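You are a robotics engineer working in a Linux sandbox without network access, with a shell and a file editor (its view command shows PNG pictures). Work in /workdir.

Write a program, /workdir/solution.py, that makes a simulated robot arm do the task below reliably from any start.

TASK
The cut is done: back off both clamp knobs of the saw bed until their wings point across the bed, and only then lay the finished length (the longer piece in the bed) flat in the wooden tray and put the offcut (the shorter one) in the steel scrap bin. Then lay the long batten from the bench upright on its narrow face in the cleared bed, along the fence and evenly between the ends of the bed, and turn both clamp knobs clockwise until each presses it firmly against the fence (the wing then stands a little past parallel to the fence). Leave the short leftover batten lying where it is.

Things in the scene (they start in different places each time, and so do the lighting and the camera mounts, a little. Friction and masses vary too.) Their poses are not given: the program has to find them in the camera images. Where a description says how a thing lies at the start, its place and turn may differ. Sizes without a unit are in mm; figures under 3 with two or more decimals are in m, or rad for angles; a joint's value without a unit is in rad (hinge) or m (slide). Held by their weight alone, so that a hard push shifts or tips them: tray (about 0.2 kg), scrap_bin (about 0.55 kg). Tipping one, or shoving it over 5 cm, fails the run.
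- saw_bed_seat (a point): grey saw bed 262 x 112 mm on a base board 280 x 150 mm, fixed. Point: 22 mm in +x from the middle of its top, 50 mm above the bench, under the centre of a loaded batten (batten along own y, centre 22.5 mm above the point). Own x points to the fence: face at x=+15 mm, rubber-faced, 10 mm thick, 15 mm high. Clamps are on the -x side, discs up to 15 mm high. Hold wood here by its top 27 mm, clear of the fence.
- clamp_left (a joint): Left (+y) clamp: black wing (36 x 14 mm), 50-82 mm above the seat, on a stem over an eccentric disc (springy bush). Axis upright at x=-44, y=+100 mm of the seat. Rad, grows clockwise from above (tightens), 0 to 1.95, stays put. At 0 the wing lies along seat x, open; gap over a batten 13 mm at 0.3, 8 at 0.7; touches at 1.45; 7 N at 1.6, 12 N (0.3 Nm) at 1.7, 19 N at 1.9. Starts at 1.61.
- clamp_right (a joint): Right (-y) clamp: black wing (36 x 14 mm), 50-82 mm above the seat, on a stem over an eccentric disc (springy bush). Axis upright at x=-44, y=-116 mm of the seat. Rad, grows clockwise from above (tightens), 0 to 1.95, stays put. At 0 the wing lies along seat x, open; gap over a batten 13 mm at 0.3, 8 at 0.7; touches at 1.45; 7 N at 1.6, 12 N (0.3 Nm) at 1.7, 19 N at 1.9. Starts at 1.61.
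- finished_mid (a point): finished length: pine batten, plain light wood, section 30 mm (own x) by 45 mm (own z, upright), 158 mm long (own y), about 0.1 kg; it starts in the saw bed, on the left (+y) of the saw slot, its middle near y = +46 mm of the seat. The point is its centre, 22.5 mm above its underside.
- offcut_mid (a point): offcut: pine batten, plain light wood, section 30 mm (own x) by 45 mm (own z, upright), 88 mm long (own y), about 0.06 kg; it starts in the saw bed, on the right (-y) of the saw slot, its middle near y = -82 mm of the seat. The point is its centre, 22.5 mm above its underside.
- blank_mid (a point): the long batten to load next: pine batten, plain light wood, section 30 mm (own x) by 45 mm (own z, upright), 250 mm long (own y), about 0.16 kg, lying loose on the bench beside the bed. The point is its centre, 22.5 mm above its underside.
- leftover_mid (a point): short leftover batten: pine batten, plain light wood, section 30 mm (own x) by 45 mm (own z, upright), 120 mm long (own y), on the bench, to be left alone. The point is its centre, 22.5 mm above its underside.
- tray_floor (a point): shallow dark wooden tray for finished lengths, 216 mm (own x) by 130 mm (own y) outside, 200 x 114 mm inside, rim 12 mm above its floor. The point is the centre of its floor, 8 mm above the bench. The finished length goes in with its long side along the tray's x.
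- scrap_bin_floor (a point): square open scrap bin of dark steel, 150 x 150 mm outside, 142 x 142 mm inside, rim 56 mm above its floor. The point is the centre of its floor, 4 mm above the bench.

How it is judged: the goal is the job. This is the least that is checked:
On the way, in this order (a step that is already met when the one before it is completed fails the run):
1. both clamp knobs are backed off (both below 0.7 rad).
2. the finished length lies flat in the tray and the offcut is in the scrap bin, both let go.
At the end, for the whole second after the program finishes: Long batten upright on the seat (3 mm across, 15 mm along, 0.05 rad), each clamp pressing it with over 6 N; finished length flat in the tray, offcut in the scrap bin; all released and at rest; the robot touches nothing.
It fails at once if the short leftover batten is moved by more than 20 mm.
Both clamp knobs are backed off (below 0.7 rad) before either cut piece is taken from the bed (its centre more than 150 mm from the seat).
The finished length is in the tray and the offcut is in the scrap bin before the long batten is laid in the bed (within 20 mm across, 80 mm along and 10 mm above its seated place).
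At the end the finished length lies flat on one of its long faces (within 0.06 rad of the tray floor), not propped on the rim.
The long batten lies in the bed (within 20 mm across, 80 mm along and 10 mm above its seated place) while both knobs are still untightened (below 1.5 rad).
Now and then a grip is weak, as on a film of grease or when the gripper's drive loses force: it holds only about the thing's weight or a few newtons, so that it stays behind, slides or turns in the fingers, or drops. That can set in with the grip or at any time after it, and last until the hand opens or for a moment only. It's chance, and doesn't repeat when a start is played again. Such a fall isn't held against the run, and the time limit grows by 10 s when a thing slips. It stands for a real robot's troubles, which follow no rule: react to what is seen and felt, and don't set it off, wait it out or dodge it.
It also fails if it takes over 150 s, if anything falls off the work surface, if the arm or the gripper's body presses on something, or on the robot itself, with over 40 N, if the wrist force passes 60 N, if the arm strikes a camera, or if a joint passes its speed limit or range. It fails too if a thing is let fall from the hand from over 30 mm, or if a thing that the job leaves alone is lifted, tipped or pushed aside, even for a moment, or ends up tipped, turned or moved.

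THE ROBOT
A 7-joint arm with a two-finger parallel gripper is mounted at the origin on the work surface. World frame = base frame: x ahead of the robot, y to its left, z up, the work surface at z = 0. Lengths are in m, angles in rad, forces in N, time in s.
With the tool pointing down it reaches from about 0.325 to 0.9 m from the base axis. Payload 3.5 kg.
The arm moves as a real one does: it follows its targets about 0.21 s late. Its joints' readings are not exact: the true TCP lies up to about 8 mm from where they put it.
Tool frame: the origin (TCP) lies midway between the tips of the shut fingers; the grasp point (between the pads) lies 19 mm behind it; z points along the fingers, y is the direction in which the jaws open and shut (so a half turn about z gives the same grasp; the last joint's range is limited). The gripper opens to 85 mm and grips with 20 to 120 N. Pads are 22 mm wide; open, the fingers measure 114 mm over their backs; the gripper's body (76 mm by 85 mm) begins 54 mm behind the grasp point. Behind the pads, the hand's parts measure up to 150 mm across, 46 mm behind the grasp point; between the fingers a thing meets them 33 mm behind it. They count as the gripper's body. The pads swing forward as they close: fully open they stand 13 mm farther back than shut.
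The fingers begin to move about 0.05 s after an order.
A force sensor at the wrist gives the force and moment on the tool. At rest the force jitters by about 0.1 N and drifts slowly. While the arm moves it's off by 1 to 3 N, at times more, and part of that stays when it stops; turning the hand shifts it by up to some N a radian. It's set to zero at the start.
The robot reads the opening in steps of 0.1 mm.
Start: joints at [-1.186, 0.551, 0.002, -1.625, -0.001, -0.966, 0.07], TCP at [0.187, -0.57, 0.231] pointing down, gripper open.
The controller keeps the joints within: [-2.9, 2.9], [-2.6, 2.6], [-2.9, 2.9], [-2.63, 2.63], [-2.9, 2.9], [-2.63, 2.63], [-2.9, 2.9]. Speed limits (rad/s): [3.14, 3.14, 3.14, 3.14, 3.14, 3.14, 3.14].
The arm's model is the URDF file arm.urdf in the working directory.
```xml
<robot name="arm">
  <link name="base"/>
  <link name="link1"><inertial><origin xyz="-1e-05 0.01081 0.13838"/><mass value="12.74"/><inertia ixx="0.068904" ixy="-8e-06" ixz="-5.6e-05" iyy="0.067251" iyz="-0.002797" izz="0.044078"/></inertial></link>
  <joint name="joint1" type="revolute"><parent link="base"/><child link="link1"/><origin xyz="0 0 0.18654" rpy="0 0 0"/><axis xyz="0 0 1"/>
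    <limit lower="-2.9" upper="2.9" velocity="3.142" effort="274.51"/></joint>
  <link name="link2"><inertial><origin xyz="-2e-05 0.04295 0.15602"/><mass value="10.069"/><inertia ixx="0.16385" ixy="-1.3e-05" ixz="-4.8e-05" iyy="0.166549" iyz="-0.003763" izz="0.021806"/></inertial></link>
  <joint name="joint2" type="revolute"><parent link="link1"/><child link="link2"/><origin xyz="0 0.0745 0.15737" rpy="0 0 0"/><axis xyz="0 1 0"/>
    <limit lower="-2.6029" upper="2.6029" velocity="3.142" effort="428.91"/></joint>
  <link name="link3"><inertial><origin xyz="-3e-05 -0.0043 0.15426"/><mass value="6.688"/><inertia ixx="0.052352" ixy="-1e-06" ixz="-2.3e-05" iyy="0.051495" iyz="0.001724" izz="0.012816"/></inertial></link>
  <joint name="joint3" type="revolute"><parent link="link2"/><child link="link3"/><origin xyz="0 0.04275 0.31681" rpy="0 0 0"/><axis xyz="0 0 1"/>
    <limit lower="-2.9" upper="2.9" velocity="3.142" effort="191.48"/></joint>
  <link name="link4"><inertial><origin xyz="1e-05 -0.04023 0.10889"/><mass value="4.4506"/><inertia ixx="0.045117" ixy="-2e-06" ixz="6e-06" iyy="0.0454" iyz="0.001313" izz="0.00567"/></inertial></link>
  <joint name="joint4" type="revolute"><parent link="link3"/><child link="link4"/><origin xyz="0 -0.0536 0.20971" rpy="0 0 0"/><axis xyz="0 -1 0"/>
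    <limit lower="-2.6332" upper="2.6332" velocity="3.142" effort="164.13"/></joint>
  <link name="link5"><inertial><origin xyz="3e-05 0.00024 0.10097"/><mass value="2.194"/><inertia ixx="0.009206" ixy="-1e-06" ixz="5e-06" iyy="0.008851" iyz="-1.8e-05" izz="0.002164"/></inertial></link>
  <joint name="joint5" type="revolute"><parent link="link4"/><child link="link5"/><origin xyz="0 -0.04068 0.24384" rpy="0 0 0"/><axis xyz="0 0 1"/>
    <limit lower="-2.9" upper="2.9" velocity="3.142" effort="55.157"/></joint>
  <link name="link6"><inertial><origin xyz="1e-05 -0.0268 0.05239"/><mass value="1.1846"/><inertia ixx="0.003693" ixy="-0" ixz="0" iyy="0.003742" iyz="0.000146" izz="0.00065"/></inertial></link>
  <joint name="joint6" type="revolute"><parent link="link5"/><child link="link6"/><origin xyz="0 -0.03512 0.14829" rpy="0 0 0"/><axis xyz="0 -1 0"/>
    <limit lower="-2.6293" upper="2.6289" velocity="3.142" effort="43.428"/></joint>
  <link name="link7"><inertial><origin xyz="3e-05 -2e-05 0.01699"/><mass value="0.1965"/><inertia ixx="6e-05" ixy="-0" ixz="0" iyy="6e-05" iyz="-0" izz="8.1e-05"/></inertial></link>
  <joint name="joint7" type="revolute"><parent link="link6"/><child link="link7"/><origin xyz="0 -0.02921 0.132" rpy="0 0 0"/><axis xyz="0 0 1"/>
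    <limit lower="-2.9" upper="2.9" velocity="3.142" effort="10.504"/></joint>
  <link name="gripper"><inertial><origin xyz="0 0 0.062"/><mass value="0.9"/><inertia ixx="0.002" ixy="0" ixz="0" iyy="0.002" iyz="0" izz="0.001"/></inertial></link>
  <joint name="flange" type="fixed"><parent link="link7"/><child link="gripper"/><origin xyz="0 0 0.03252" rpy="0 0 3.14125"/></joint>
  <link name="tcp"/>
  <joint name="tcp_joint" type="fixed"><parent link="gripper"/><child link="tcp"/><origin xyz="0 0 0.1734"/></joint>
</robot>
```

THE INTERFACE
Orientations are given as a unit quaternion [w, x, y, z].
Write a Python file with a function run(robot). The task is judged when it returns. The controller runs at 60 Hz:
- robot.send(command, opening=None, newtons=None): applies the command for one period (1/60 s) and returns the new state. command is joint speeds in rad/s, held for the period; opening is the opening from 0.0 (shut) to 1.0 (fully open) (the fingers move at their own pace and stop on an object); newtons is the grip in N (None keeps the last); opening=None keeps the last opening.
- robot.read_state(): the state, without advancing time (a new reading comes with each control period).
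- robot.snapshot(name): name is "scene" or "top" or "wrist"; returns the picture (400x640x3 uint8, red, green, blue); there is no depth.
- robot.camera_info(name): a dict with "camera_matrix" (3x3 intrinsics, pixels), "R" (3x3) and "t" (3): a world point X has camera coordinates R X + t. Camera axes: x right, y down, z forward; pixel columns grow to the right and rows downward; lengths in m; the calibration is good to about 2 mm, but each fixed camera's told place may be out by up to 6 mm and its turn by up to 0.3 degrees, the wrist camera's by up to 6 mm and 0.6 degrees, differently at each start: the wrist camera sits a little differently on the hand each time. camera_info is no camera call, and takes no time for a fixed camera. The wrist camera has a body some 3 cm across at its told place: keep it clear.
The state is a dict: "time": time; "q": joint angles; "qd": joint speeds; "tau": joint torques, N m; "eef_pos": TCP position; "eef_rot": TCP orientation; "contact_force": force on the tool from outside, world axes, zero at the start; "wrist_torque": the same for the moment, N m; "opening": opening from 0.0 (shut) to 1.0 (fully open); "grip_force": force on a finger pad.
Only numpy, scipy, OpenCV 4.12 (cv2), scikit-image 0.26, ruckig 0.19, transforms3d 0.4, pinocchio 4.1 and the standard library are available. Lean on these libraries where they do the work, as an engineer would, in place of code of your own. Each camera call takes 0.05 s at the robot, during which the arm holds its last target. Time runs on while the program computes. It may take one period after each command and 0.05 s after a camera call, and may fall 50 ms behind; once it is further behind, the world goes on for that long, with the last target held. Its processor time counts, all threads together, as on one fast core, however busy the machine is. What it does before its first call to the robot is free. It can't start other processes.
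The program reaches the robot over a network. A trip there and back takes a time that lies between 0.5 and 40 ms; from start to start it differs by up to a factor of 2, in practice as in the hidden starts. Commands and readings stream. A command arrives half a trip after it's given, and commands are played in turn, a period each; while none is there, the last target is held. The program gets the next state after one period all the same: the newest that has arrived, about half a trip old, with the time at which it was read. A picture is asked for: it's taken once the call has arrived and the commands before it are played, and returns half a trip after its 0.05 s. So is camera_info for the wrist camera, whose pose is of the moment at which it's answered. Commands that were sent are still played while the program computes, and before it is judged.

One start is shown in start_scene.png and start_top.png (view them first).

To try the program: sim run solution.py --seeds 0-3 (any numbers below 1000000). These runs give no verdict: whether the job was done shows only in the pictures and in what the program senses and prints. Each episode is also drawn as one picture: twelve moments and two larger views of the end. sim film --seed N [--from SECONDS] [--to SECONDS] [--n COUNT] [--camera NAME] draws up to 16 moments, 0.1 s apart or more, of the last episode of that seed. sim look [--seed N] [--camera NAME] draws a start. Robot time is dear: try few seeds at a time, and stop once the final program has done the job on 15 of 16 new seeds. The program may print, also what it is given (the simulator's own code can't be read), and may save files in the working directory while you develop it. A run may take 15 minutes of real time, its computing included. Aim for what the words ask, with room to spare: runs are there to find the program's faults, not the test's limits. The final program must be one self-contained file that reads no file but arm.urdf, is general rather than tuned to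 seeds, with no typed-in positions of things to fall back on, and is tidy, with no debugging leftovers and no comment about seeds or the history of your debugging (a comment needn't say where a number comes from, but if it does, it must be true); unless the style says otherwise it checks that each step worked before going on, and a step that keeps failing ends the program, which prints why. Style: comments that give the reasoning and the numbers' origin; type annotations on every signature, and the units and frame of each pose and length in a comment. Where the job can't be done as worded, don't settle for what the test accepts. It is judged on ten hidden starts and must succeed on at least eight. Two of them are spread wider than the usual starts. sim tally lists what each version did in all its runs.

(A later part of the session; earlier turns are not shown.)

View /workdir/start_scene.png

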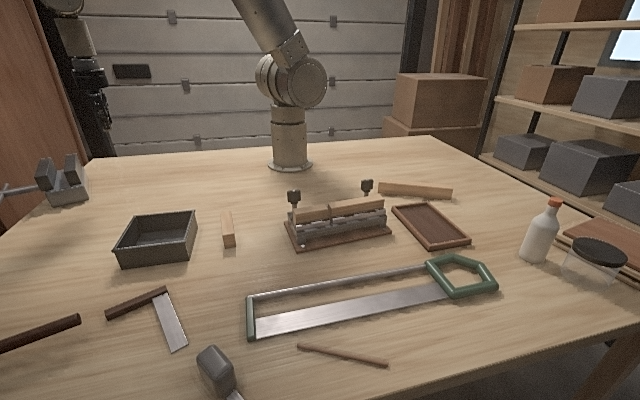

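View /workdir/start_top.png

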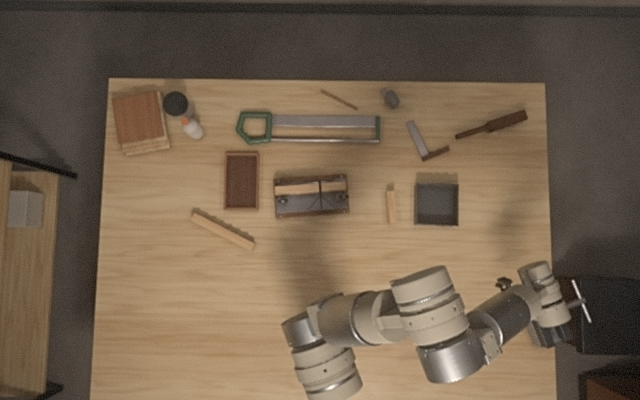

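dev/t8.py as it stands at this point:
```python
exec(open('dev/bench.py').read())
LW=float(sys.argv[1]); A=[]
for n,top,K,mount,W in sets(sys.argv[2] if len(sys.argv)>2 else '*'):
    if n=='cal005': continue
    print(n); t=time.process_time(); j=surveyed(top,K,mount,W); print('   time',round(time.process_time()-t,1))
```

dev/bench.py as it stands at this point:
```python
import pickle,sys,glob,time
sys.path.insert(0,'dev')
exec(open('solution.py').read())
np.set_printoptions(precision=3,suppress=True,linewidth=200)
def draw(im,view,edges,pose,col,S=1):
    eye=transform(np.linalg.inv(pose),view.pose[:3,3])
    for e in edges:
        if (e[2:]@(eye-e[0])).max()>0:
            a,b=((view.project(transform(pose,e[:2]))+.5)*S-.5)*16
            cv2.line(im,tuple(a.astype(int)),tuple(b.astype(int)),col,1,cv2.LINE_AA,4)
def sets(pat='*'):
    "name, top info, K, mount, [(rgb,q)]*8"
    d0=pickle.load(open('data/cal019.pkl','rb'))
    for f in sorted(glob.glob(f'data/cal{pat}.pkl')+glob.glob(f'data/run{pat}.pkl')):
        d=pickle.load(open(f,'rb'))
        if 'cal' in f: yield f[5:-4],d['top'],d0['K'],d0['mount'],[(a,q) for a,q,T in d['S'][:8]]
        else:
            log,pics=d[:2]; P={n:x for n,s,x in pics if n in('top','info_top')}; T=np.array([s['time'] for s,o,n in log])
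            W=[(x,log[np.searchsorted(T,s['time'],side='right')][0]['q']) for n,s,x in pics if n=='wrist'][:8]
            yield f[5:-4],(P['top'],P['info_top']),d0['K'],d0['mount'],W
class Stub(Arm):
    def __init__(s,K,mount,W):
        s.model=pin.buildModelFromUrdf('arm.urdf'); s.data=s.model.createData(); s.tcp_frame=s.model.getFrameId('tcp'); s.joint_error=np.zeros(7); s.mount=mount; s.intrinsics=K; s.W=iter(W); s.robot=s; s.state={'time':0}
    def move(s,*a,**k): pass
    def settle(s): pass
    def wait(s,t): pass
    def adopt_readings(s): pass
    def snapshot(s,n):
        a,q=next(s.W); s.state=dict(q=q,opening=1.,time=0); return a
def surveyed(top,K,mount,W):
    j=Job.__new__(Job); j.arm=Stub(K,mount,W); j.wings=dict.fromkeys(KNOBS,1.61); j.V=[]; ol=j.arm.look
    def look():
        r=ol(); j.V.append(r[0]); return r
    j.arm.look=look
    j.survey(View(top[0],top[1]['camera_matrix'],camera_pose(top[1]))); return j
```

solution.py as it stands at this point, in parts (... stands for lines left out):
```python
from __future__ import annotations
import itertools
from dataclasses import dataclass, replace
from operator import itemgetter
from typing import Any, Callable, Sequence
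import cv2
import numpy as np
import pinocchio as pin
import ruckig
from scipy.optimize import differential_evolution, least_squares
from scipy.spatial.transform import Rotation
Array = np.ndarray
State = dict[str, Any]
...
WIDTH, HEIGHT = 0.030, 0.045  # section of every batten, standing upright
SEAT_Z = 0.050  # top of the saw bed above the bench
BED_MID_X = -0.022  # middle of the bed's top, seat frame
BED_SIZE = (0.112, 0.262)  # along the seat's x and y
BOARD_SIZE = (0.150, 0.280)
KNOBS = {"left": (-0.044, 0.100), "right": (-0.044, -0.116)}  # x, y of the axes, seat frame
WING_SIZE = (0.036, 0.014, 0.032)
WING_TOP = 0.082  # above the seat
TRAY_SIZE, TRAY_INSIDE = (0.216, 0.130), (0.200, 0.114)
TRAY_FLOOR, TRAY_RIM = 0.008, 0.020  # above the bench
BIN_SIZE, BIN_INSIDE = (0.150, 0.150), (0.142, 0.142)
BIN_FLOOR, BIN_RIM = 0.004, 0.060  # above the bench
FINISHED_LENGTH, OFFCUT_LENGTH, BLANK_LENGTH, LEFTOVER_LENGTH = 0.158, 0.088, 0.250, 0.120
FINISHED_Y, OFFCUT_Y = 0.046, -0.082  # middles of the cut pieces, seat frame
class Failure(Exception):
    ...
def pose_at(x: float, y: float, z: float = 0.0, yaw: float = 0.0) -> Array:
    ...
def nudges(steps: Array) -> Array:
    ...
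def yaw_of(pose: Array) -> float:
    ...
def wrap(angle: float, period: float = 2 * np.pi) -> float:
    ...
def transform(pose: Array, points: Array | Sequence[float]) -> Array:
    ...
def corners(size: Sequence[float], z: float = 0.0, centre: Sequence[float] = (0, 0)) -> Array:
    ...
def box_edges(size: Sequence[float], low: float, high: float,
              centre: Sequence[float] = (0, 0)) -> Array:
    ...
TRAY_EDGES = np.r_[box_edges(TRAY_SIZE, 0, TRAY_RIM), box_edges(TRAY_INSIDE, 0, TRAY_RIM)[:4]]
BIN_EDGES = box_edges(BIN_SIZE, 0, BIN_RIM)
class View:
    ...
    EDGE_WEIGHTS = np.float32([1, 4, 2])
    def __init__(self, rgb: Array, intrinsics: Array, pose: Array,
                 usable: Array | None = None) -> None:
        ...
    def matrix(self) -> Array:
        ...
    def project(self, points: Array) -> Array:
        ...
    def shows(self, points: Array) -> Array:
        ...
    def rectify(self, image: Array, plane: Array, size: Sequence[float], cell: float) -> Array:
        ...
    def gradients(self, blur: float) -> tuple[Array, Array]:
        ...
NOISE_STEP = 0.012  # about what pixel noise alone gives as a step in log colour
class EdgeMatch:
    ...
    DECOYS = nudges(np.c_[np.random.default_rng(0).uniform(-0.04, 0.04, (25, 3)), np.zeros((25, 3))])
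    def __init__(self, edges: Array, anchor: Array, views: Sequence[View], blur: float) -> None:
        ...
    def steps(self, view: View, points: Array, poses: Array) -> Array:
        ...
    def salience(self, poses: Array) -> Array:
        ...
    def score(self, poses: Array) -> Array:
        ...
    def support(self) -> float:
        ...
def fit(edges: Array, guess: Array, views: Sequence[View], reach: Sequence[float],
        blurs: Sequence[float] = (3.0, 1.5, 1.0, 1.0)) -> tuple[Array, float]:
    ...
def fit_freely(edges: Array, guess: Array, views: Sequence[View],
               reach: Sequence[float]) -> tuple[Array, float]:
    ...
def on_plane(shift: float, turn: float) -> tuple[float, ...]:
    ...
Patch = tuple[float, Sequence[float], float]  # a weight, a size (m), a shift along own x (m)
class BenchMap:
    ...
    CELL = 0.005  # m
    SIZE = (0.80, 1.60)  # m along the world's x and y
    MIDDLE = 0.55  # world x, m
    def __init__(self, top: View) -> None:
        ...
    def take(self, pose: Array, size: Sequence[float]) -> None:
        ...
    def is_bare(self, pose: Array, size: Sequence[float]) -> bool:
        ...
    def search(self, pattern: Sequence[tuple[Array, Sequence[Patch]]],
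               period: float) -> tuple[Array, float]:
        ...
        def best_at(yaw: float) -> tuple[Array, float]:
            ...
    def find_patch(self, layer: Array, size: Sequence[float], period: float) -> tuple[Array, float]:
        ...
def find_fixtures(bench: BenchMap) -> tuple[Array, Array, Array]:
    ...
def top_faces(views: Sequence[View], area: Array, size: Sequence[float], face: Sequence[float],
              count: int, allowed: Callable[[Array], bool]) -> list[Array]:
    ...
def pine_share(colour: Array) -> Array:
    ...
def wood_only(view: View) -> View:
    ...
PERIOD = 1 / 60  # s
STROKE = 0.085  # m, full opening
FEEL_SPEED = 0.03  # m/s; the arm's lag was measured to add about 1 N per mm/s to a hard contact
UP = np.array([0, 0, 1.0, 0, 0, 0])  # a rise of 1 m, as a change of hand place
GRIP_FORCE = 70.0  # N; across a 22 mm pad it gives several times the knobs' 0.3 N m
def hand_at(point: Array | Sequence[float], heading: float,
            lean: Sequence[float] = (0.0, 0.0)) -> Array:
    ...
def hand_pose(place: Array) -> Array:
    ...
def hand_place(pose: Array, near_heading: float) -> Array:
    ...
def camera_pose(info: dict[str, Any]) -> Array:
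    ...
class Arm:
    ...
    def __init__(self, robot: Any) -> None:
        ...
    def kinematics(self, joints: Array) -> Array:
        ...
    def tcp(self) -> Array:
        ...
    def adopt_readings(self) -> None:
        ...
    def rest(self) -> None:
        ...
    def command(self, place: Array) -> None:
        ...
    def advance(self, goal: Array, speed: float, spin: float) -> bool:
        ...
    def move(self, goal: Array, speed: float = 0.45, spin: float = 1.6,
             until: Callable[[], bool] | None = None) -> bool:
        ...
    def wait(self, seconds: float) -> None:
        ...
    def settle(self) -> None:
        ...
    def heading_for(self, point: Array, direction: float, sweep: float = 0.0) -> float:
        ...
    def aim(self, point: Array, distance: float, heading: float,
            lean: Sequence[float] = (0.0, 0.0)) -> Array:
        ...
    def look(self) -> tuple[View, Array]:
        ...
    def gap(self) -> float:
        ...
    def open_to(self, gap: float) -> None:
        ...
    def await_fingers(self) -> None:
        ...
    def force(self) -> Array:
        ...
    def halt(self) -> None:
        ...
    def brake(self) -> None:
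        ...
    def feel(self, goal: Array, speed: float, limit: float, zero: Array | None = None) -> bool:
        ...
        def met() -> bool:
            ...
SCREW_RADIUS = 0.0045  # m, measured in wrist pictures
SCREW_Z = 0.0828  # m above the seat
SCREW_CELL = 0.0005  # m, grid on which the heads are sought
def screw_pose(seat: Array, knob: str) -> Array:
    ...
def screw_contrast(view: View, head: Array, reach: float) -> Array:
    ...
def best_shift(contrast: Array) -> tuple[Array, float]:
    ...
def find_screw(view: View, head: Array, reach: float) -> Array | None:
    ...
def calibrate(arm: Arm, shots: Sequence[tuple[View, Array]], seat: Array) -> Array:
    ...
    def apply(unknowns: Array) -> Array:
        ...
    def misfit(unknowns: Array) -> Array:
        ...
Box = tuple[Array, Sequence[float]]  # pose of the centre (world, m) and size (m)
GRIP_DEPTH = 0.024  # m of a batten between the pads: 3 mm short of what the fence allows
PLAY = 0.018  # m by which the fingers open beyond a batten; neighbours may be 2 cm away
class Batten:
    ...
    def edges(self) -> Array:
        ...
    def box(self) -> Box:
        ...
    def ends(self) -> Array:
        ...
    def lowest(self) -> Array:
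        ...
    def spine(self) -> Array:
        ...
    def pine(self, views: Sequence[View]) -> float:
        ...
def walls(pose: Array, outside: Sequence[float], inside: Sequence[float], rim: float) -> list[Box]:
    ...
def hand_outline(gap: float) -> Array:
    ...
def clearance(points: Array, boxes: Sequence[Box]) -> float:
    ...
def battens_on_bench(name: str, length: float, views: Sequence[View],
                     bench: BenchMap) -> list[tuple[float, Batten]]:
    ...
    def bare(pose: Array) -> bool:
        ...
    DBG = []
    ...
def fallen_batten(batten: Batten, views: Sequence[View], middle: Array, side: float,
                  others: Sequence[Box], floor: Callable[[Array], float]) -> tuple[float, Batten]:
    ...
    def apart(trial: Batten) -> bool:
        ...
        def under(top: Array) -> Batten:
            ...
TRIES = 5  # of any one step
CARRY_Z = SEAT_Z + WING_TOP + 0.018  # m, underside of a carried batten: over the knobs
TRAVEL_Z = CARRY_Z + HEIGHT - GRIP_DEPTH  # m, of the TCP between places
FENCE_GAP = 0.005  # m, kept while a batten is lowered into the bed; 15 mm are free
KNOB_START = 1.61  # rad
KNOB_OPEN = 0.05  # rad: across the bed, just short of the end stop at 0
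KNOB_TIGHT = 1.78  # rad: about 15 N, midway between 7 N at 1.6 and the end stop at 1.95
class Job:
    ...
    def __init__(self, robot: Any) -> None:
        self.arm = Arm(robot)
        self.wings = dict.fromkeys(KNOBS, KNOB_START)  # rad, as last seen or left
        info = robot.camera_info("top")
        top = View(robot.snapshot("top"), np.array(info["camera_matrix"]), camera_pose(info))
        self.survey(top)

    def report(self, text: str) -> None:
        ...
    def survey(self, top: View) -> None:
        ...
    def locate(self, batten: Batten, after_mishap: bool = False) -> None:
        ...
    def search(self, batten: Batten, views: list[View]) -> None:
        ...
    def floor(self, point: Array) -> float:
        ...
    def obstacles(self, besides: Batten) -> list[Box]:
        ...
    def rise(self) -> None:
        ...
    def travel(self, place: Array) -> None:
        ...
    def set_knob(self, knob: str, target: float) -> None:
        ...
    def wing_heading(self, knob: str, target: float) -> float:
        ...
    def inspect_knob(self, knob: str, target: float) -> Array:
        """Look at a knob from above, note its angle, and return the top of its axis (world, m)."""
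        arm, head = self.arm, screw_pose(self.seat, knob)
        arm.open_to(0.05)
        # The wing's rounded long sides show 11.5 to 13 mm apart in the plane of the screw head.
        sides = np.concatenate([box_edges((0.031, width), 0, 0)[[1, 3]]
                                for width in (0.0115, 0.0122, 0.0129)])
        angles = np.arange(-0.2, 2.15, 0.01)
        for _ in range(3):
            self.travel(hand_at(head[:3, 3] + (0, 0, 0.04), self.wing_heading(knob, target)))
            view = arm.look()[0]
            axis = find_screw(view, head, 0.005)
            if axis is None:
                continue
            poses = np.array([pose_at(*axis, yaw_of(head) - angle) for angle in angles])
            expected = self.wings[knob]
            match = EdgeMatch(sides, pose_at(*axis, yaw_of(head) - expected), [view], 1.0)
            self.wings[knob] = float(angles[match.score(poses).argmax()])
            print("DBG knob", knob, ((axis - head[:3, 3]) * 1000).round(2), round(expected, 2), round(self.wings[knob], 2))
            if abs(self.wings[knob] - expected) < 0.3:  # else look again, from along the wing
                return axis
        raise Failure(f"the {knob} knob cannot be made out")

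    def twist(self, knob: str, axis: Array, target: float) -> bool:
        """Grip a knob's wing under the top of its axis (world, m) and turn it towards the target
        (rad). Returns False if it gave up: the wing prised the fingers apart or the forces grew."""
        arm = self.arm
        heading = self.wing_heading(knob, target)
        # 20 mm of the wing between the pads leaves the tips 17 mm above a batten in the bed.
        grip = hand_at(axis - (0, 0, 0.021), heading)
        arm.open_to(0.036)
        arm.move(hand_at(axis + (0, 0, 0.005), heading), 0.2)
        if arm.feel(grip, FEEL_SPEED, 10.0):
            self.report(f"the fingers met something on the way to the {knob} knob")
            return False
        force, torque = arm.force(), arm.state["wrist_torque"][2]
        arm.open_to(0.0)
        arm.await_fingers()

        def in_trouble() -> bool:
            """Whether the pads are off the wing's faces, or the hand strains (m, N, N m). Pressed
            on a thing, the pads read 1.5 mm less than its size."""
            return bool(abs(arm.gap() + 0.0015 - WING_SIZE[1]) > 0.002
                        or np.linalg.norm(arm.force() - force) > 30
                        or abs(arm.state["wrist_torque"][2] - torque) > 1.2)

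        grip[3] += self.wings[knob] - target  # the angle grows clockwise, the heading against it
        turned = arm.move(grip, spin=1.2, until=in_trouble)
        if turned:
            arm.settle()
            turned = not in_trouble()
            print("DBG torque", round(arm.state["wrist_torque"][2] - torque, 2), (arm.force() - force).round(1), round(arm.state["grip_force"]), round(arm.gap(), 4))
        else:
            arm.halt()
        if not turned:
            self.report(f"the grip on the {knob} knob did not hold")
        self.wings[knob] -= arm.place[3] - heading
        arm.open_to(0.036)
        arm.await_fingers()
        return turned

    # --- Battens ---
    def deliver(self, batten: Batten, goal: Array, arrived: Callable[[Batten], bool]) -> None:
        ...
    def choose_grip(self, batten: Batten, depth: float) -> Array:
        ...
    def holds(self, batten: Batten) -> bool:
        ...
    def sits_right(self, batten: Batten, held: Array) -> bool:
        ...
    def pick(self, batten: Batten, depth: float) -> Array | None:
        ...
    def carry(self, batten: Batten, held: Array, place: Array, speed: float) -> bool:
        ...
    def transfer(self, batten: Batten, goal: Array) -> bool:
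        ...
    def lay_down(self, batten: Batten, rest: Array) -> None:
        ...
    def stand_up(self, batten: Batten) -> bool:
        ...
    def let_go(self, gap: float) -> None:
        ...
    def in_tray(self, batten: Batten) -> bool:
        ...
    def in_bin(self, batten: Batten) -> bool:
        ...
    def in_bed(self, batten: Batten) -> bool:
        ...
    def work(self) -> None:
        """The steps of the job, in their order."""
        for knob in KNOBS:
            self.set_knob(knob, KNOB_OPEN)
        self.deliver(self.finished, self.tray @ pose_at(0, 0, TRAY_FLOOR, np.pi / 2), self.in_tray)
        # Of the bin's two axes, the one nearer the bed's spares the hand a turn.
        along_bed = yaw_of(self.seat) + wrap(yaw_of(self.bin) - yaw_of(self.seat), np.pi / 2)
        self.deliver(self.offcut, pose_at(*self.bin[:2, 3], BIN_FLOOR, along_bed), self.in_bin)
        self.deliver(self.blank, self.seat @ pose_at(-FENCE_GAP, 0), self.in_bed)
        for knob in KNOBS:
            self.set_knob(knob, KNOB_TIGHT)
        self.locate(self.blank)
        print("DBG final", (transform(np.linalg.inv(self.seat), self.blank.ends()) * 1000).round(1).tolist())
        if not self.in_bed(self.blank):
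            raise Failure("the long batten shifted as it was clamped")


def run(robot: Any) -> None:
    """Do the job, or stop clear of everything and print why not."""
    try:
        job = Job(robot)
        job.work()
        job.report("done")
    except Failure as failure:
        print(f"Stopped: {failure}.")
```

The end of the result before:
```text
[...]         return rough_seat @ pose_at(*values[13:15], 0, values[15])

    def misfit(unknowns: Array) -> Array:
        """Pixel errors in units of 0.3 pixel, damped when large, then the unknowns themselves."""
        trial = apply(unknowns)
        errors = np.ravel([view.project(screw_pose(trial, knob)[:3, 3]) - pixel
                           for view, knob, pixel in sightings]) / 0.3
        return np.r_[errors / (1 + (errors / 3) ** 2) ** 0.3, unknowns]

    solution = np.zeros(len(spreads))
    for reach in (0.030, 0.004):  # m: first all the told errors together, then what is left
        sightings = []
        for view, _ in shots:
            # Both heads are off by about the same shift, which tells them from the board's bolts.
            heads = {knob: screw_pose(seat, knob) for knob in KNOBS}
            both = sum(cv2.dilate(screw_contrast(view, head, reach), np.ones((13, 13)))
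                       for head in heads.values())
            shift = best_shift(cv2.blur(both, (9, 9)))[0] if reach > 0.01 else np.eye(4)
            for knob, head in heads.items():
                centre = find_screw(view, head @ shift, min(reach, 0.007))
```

```bash
cd /workdir; python3 - <<'E'
exec(open('dev/ed.py').read())
sub('''            if axis is None:
                continue
''','''            if axis is None:  # in bad light; the calibration alone was seen to be good to 1 mm
                axis = head[:3, 3]
''')
sub('''        if turned:
            arm.settle()
''','''        last_torque = arm.state["wrist_torque"][2]  # the arm, running late, is still turning
        if turned:
            arm.settle()
''')
sub('''        arm.await_fingers()
        return turned
''','''        arm.await_fingers()
        # The sensor's zero depends on the heading, so it is taken now, with the fingers open.
        self.torques[knob] = max(self.torques[knob], last_torque - arm.state["wrist_torque"][2])
        return turned
''')
sub('''        info = robot.camera_info("top")''','''        self.torques = dict.fromkeys(KNOBS, 0.0)  # N m, most that ended a clockwise turn
        info = robot.camera_info("top")''')
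sub('''        if not self.in_bed(self.blank):
            raise Failure("the long batten shifted as it was clamped")
''','''        if not self.in_bed(self.blank):
            raise Failure("the long batten shifted as it was clamped")
        # A knob was measured to take about 0.1 N m when free and 0.25 N m on the batten.
        torques = ", ".join(f"{knob} {torque:.2f} N m" for knob, torque in self.torques.items())
        if min(self.torques.values()) < 0.16:
            raise Failure(f"a clamp does not seem to press the batten ({torques})")
        self.report(f"done; the knobs were tightened with {torques}")
''')
sub('''        job = Job(robot)
        job.work()
        job.report("done")
''','''        Job(robot).work()
''')
sub("Do the job, or stop clear of everything and print why not.","Do the job, or stop and print why not.")
save()
E
cat > dev/fuzz.py <<'E'
exec(open('dev/bench.py').read())
import io,contextlib,collections
d0=pickle.load(open('data/cal019.pkl','rb')); rng=np.random.default_rng(int(sys.argv[1]))
class Kin:
    def __init__(s): s.q=np.array([-1.186,0.551,0.002,-1.625,0,-0.966,0.07]); s.o=1.; s.t=0; s.q6=-9; s.v=0; s.q7=0; s.w=.03
    def read_state(s): return dict(q=s.q.copy(),opening=max(s.o,s.w/.085),time=s.t,contact_force=np.zeros(3),wrist_torque=np.zeros(3),grip_force=70.)
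    def send(s,v,o,n):
        s.q+=v/60; s.o=o; s.t+=1/60; s.q6=max(s.q6,s.q[5]); s.v=max(s.v,abs(v).max()); s.q7=max(s.q7,abs(s.q[6])); return s.read_state()
    def camera_info(s,n):
        m=pin.buildModelFromUrdf('arm.urdf'); d=m.createData(); pin.framesForwardKinematics(m,d,s.q); T=np.linalg.inv(d.oMf[m.getFrameId('tcp')].homogeneous@d0['mount']); return dict(camera_matrix=d0['K'],R=T[:3,:3],t=T[:3,3])
Arm.look=lambda s:(None,None)
fit=lambda e,g,*a:(g,1.); Batten.pine=lambda *a:1.; Job.sits_right=lambda *a:True
fallen_batten=lambda b,*a:(1.,b)
def spot(): 
    while 1:
        x,y=rng.uniform(.3,.72),rng.uniform(-.6,.6)
        if .36<np.hypot(x,y)<.84: return x,y
for it in range(int(sys.argv[2])):
    r=Kin(); j=Job.__new__(Job); arm=j.arm=Arm(r); j.wings=dict.fromkeys(KNOBS,1.61); j.torques=dict.fromkeys(KNOBS,0.)
    j.seat=pose_at(rng.uniform(.42,.72),rng.uniform(-.22,.22),.05,rng.uniform(-.45,.45)); j.tray=pose_at(*spot(),0,rng.uniform(-.6,.6)); j.bin=pose_at(*spot(),0,rng.uniform(-3,3))
    j.finished=Batten('f',.158,j.seat@pose_at(0,.046,.0225)); j.offcut=Batten('o',.088,j.seat@pose_at(0,-.082,.0225)); j.blank=Batten('b',.25,pose_at(*spot(),.0225,rng.uniform(-3,3))); j.battens=[j.finished,j.offcut,j.blank]; b0=j.blank.pose[:2,3].copy(); st='cal'; worst={}
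    def mark(n):
        global st; worst[st]=(round(r.q6,2),round(r.v,2),round(r.q7,2)); r.q6=-9; r.v=0; r.q7=0; st=n
    try:
      with contextlib.redirect_stdout(io.StringIO()):
        for y in (-0.42, -0.14, 0.14, 0.42): arm.move(arm.aim(np.array([0.53, y, 0]), 0.56, -np.pi / 2))
        for heading, lean in ((-1.4, (0.35, 0)), (-0.3, (0, 0.15)), (0.3, (0, -0.15)), (1.4, (-0.35, 0))): arm.move(arm.aim(transform(j.seat,(-.044,-.008,.083)), 0.31, yaw_of(j.seat) + heading, lean))
        def knobs(t):
            r.w=.0125
            for k in KNOBS:
                h=screw_pose(j.seat,k)[:3,3]; j.travel(hand_at(h+(0,0,.04),j.wing_heading(k,t))); j.twist(k,h,t)
            r.w=.0285
        mark('knob'); knobs(.05)
        mark('f'); j.locate(j.finished); j.transfer(j.finished,j.tray@pose_at(0,0,.008,np.pi/2)); j.locate(j.finished,it%2==0)
        mark('o'); j.locate(j.offcut); j.transfer(j.offcut,j.bin); j.locate(j.offcut)
        mark('b'); j.locate(j.blank,it%2==1)
        if it%3==0:
            mark('up'); j.blank.width,j.blank.height=.045,.03; j.blank.pose[2,3]=.015; r.w=.043; j.stand_up(j.blank); r.w=.0285; j.locate(j.blank); mark('b2')
        j.transfer(j.blank,j.seat); j.locate(j.blank); mark('knob2'); knobs(1.78); mark('brake')
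        for k in range(5):
            n=[0,rng.integers(1,90)]
            def u(): n[0]+=1; return n[0]>n[1]
            if not arm.move(hand_at((*spot(),.17),0),.3,1.2,u): arm.brake()
      bad={k:v for k,v in worst.items() if v[0]>-.2 or v[1]>2.55 or v[2]>2.75}
      if bad: print(it,bad,j.seat[:2,3],j.tray[:2,3],j.bin[:2,3],b0)
    except Exception as e: print(it,'FAIL',st,str(e)[:80],r.q,arm.place,j.seat[:2,3],b0)
E
for k in 1 2 3 4; do python3 dev/fuzz.py $k 40 > fz$k & done; wait; cat fz?
```

```text
5 {'b': (np.float64(-0.5), np.float64(2.59), np.float64(2.32))} [ 0.514 -0.082] [0.708 0.33 ] [0.619 0.116] [0.59 0.  ]
6 {'f': (np.float64(-0.15), np.float64(1.74), np.float64(1.6))} [ 0.674 -0.165] [ 0.379 -0.129] [ 0.653 -0.132] [0.563 0.232]
9 {'b': (np.float64(-0.48), np.float64(2.6), np.float64(1.7))} [0.707 0.2  ] [0.582 0.414] [ 0.309 -0.458] [ 0.409 -0.283]
13 {'f': (np.float64(-0.16), np.float64(2.19), np.float64(1.86)), 'o': (np.float64(-0.14), np.float64(0.87), np.float64(1.55))} [0.458 0.135] [0.375 0.152] [ 0.402 -0.007] [0.501 0.049]
15 FAIL o the next move would take a joint out of its range [-0.223  0.429  0.002 -2.085 -0.324 -0.551  2.878] [ 0.466 -0.201  0.186 -2.829 -0.185 -0.06 ] [0.536 0.05 ] [ 0.496 -0.272]
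17 {'o': (np.float64(-0.19), np.float64(2.01), np.float64(1.85))} [0.512 0.006] [0.464 0.04 ] [ 0.416 -0.096] [0.636 0.172]
18 FAIL o the next move would take a joint out of its range [ 0.411  0.334  0.002 -2.263 -0.338 -0.47   2.866] [ 0.426  0.09   0.185 -2.157 -0.099 -0.149] [ 0.486 -0.147] [ 0.301 -0.405]
22 {'cal': (np.float64(-0.8), np.float64(2.6), np.float64(2.26)), 'b': (np.float64(-0.54), np.float64(2.6), np.float64(2.45))} [0.518 0.196] [0.647 0.522] [0.6   0.211] [0.541 0.346]
30 {'f': (np.float64(-0.06), np.float64(2.06), np.float64(1.83)), 'o': (np.float64(-0.07), np.float64(1.42), np.float64(1.53))} [0.583 0.055] [0.33  0.146] [0.36  0.114] [0.381 0.496]
31 {'b': (np.float64(-0.08), np.float64(1.19), np.float64(1.6))} [ 0.697 -0.189] [0.362 0.568] [0.675 0.486] [ 0.304 -0.208]
33 {'up': (np.float64(-0.15), np.float64(1.72), np.float64(1.46))} [0.452 0.103] [ 0.316 -0.44 ] [ 0.554 -0.342] [0.355 0.208]
37 {'o': (np.float64(-0.46), np.float64(2.6), np.float64(2.07))} [0.488 0.143] [ 0.515 -0.157] [0.492 0.585] [0.542 0.588]
39 {'up': (np.float64(-0.06), np.float64(1.57), np.float64(1.6))} [0.691 0.014] [ 0.554 -0.298] [0.692 0.143] [ 0.326 -0.154]
0 {'up': (np.float64(-0.04), np.float64(1.41), np.float64(1.22))} [ 0.498 -0.089] [ 0.606 -0.375] [0.415 0.189] [ 0.363 -0.081]
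3 {'o': (np.float64(-0.12), np.float64(1.23), np.float64(1.17))} [0.627 0.024] [0.424 0.513] [ 0.305 -0.244] [ 0.648 -0.468]
4 {'f': (np.float64(-0.14), np.float64(1.99), np.float64(2.57))} [0.693 0.203] [0.388 0.076] [ 0.327 -0.378] [0.581 0.484]
5 {'o': (np.float64(-0.11), np.float64(1.7), np.float64(1.36))} [0.542 0.209] [0.671 0.071] [0.381 0.058] [ 0.344 -0.596]
11 {'o': (np.float64(-0.14), np.float64(2.08), np.float64(1.77))} [ 0.453 -0.031] [ 0.598 -0.186] [ 0.33  -0.227] [ 0.399 -0.401]
15 {'f': (np.float64(-0.13), np.float64(1.9), np.float64(1.38))} [ 0.491 -0.145] [0.385 0.056] [ 0.663 -0.306] [0.468 0.028]
16 {'o': (np.float64(-0.16), np.float64(1.42), np.float64(1.42)), 'b': (np.float64(-0.34), np.float64(2.6), np.float64(1.72))} [0.435 0.069] [0.484 0.149] [ 0.414 -0.03 ] [ 0.491 -0.422]
17 {'f': (np.float64(-0.07), np.float64(2.02), np.float64(2.05))} [0.667 0.108] [0.32  0.173] [ 0.657 -0.391] [0.478 0.249]
20 FAIL o the next move would take a joint out of its range [-0.061  0.416  0.002 -2.109 -0.319 -0.542  2.873] [ 0.482 -0.121  0.185 -2.665 -0.167 -0.086] [ 0.545 -0.156] [0.591 0.025]
28 {'f': (np.float64(-0.12), np.float64(2.16), np.float64(1.75))} [ 0.424 -0.179] [0.346 0.17 ] [0.623 0.011] [ 0.389 -0.318]
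30 {'o': (np.float64(-0.45), np.float64(1.22), np.float64(2.82)), 'b': (np.float64(-0.59), np.float64(1.12), np.float64(2.82))} [ 0.447 -0.116] [0.395 0.163] [ 0.492 -0.352] [0.333 0.533]
31 {'f': (np.float64(-0.17), np.float64(2.31), np.float64(2.33))} [ 0.457 -0.02 ] [ 0.407 -0.008] [ 0.356 -0.391] [ 0.521 -0.495]
33 {'o': (np.float64(-0.1), np.float64(2.19), np.float64(1.45))} [0.471 0.008] [0.356 0.512] [0.383 0.014] [0.604 0.51 ]
35 {'b': (np.float64(-0.13), np.float64(2.15), np.float64(1.83))} [0.553 0.214] [ 0.538 -0.334] [0.353 0.5  ] [ 0.38  -0.103]
36 {'o': (np.float64(-0.19), np.float64(1.0), np.float64(1.45))} [ 0.66  -0.039] [0.364 0.418] [0.301 0.307] [0.661 0.359]
37 {'o': (np.float64(-0.18), np.float64(1.68), np.float64(1.84))} [ 0.536 -0.084] [ 0.393 -0.403] [ 0.375 -0.188] [ 0.696 -0.1  ]
38 {'b': (np.float64(-0.39), np.float64(2.6), np.float64(2.77))} [0.435 0.168] [ 0.694 -0.219] [ 0.54  -0.433] [ 0.554 -0.082]
39 {'up': (np.float64(-0.07), np.float64(1.42), np.float64(1.46))} [ 0.425 -0.204] [0.313 0.502] [ 0.557 -0.233] [0.357 0.08 ]
0 {'up': (np.float64(-0.14), np.float64(1.41), np.float64(1.33))} [ 0.446 -0.116] [ 0.545 -0.487] [ 0.501 -0.408] [ 0.348 -0.131]
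1 {'f': (np.float64(-0.15), np.float64(1.9), np.float64(1.45)), 'o': (np.float64(-0.1), np.float64(1.37), np.float64(1.25)), 'b': (np.float64(-0.24), np.float64(2.6), np.float64(1.84))} [ 0.596 -0.013] [0.313 0.248] [0.338 0.193] [0.387 0.156]
2 {'o': (np.float64(-0.19), np.float64(1.24), np.float64(2.46))} [ 0.538 -0.009] [ 0.593 -0.25 ] [0.416 0.074] [ 0.557 -0.364]
3 {'o': (np.float64(-0.19), np.float64(1.6), np.float64(2.38))} [ 0.436 -0.058] [ 0.381 -0.343] [ 0.353 -0.244] [ 0.597 -0.344]
5 {'b': (np.float64(-0.08), np.float64(1.74), np.float64(1.83))} [ 0.523 -0.105] [0.434 0.142] [0.464 0.248] [0.371 0.015]
7 {'o': (np.float64(-0.61), np.float64(2.6), np.float64(1.97))} [ 0.575 -0.15 ] [0.667 0.078] [0.623 0.223] [0.579 0.452]
10 {'o': (np.float64(-0.14), np.float64(1.45), np.float64(2.08))} [ 0.464 -0.215] [ 0.715 -0.316] [0.383 0.12 ] [ 0.645 -0.348]
13 {'f': (np.float64(-0.39), np.float64(1.95), np.float64(2.76)), 'o': (np.float64(-0.6), np.float64(2.1), np.float64(2.76))} [ 0.615 -0.199] [ 0.428 -0.29 ] [0.549 0.485] [ 0.424 -0.211]
14 {'cal': (np.float64(-0.77), np.float64(2.6), np.float64(2.26))} [0.441 0.203] [ 0.475 -0.037] [ 0.547 -0.354] [0.68  0.007]
16 {'f': (np.float64(-0.07), np.float64(1.98), np.float64(2.35))} [0.712 0.173] [ 0.365 -0.009] [0.446 0.11 ] [ 0.642 -0.309]
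18 {'up': (np.float64(-0.18), np.float64(1.41), np.float64(1.67))} [0.46  0.001] [ 0.547 -0.556] [ 0.597 -0.182] [ 0.301 -0.285]
19 {'f': (np.float64(-0.16), np.float64(1.76), np.float64(1.19)), 'o': (np.float64(-0.54), np.float64(2.6), np.float64(2.44))} [ 0.469 -0.172] [0.348 0.203] [ 0.695 -0.132] [0.468 0.247]
20 {'o': (np.float64(-0.14), np.float64(1.18), np.float64(1.44))} [ 0.464 -0.141] [0.406 0.366] [0.376 0.155] [0.328 0.599]
23 {'b': (np.float64(-0.14), np.float64(2.42), np.float64(1.75))} [ 0.48  -0.167] [0.574 0.391] [0.658 0.374] [ 0.439 -0.04 ]
28 {'o': (np.float64(-0.53), np.float64(1.08), np.float64(2.8)), 'b': (np.float64(-0.49), np.float64(1.32), np.float64(2.8))} [ 0.501 -0.155] [0.424 0.444] [0.571 0.163] [0.604 0.52 ]
39 {'o': (np.float64(-0.1), np.float64(1.34), np.float64(2.22))} [ 0.608 -0.079] [0.467 0.507] [ 0.382 -0.042] [ 0.7  -0.23]
0 {'o': (np.float64(-0.68), np.float64(1.39), np.float64(2.76)), 'b': (np.float64(-0.73), np.float64(1.71), np.float64(2.76))} [0.703 0.005] [0.458 0.362] [0.666 0.053] [ 0.5   -0.083]
5 {'cal': (np.float64(-0.77), np.float64(2.6), np.float64(2.26))} [0.454 0.175] [ 0.65  -0.175] [ 0.624 -0.525] [0.336 0.528]
13 {'f': (np.float64(-0.16), np.float64(2.18), np.float64(2.18)), 'o': (np.float64(-0.5), np.float64(2.6), np.float64(1.4))} [0.519 0.126] [0.339 0.214] [0.372 0.502] [0.701 0.131]
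16 {'f': (np.float64(-0.29), np.float64(2.21), np.float64(2.81))} [0.659 0.01 ] [ 0.435 -0.169] [ 0.545 -0.362] [ 0.709 -0.428]
17 {'b': (np.float64(-0.17), np.float64(1.76), np.float64(1.6))} [0.498 0.183] [ 0.562 -0.409] [ 0.689 -0.054] [0.398 0.108]
18 {'up': (np.float64(-0.17), np.float64(1.57), np.float64(1.26))} [ 0.69  -0.177] [ 0.679 -0.167] [0.493 0.21 ] [ 0.377 -0.164]
20 {'f': (np.float64(-0.11), np.float64(2.13), np.float64(2.25)), 'o': (np.float64(-0.04), np.float64(1.45), np.float64(1.99))} [ 0.575 -0.046] [ 0.379 -0.016] [0.304 0.198] [0.474 0.522]
22 {'cal': (np.float64(-0.76), np.float64(2.6), np.float64(2.26))} [0.424 0.156] [ 0.589 -0.234] [ 0.641 -0.027] [ 0.627 -0.272]
27 {'o': (np.float64(-0.67), np.float64(2.6), np.float64(1.74))} [ 0.586 -0.215] [ 0.598 -0.04 ] [0.598 0.527] [0.35  0.415]
29 {'b': (np.float64(-0.09), np.float64(1.76), np.float64(1.6))} [0.55  0.204] [0.548 0.475] [0.512 0.453] [0.356 0.116]
30 {'f': (np.float64(-0.35), np.float64(2.25), np.float64(2.87)), 'o': (np.float64(-0.04), np.float64(1.31), np.float64(1.42))} [ 0.707 -0.062] [ 0.482 -0.105] [0.366 0.017] [ 0.576 -0.111]
37 {'cal': (np.float64(-0.77), np.float64(2.58), np.float64(2.26))} [0.465 0.173] [ 0.454 -0.394] [ 0.553 -0.056] [ 0.625 -0.096]
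```

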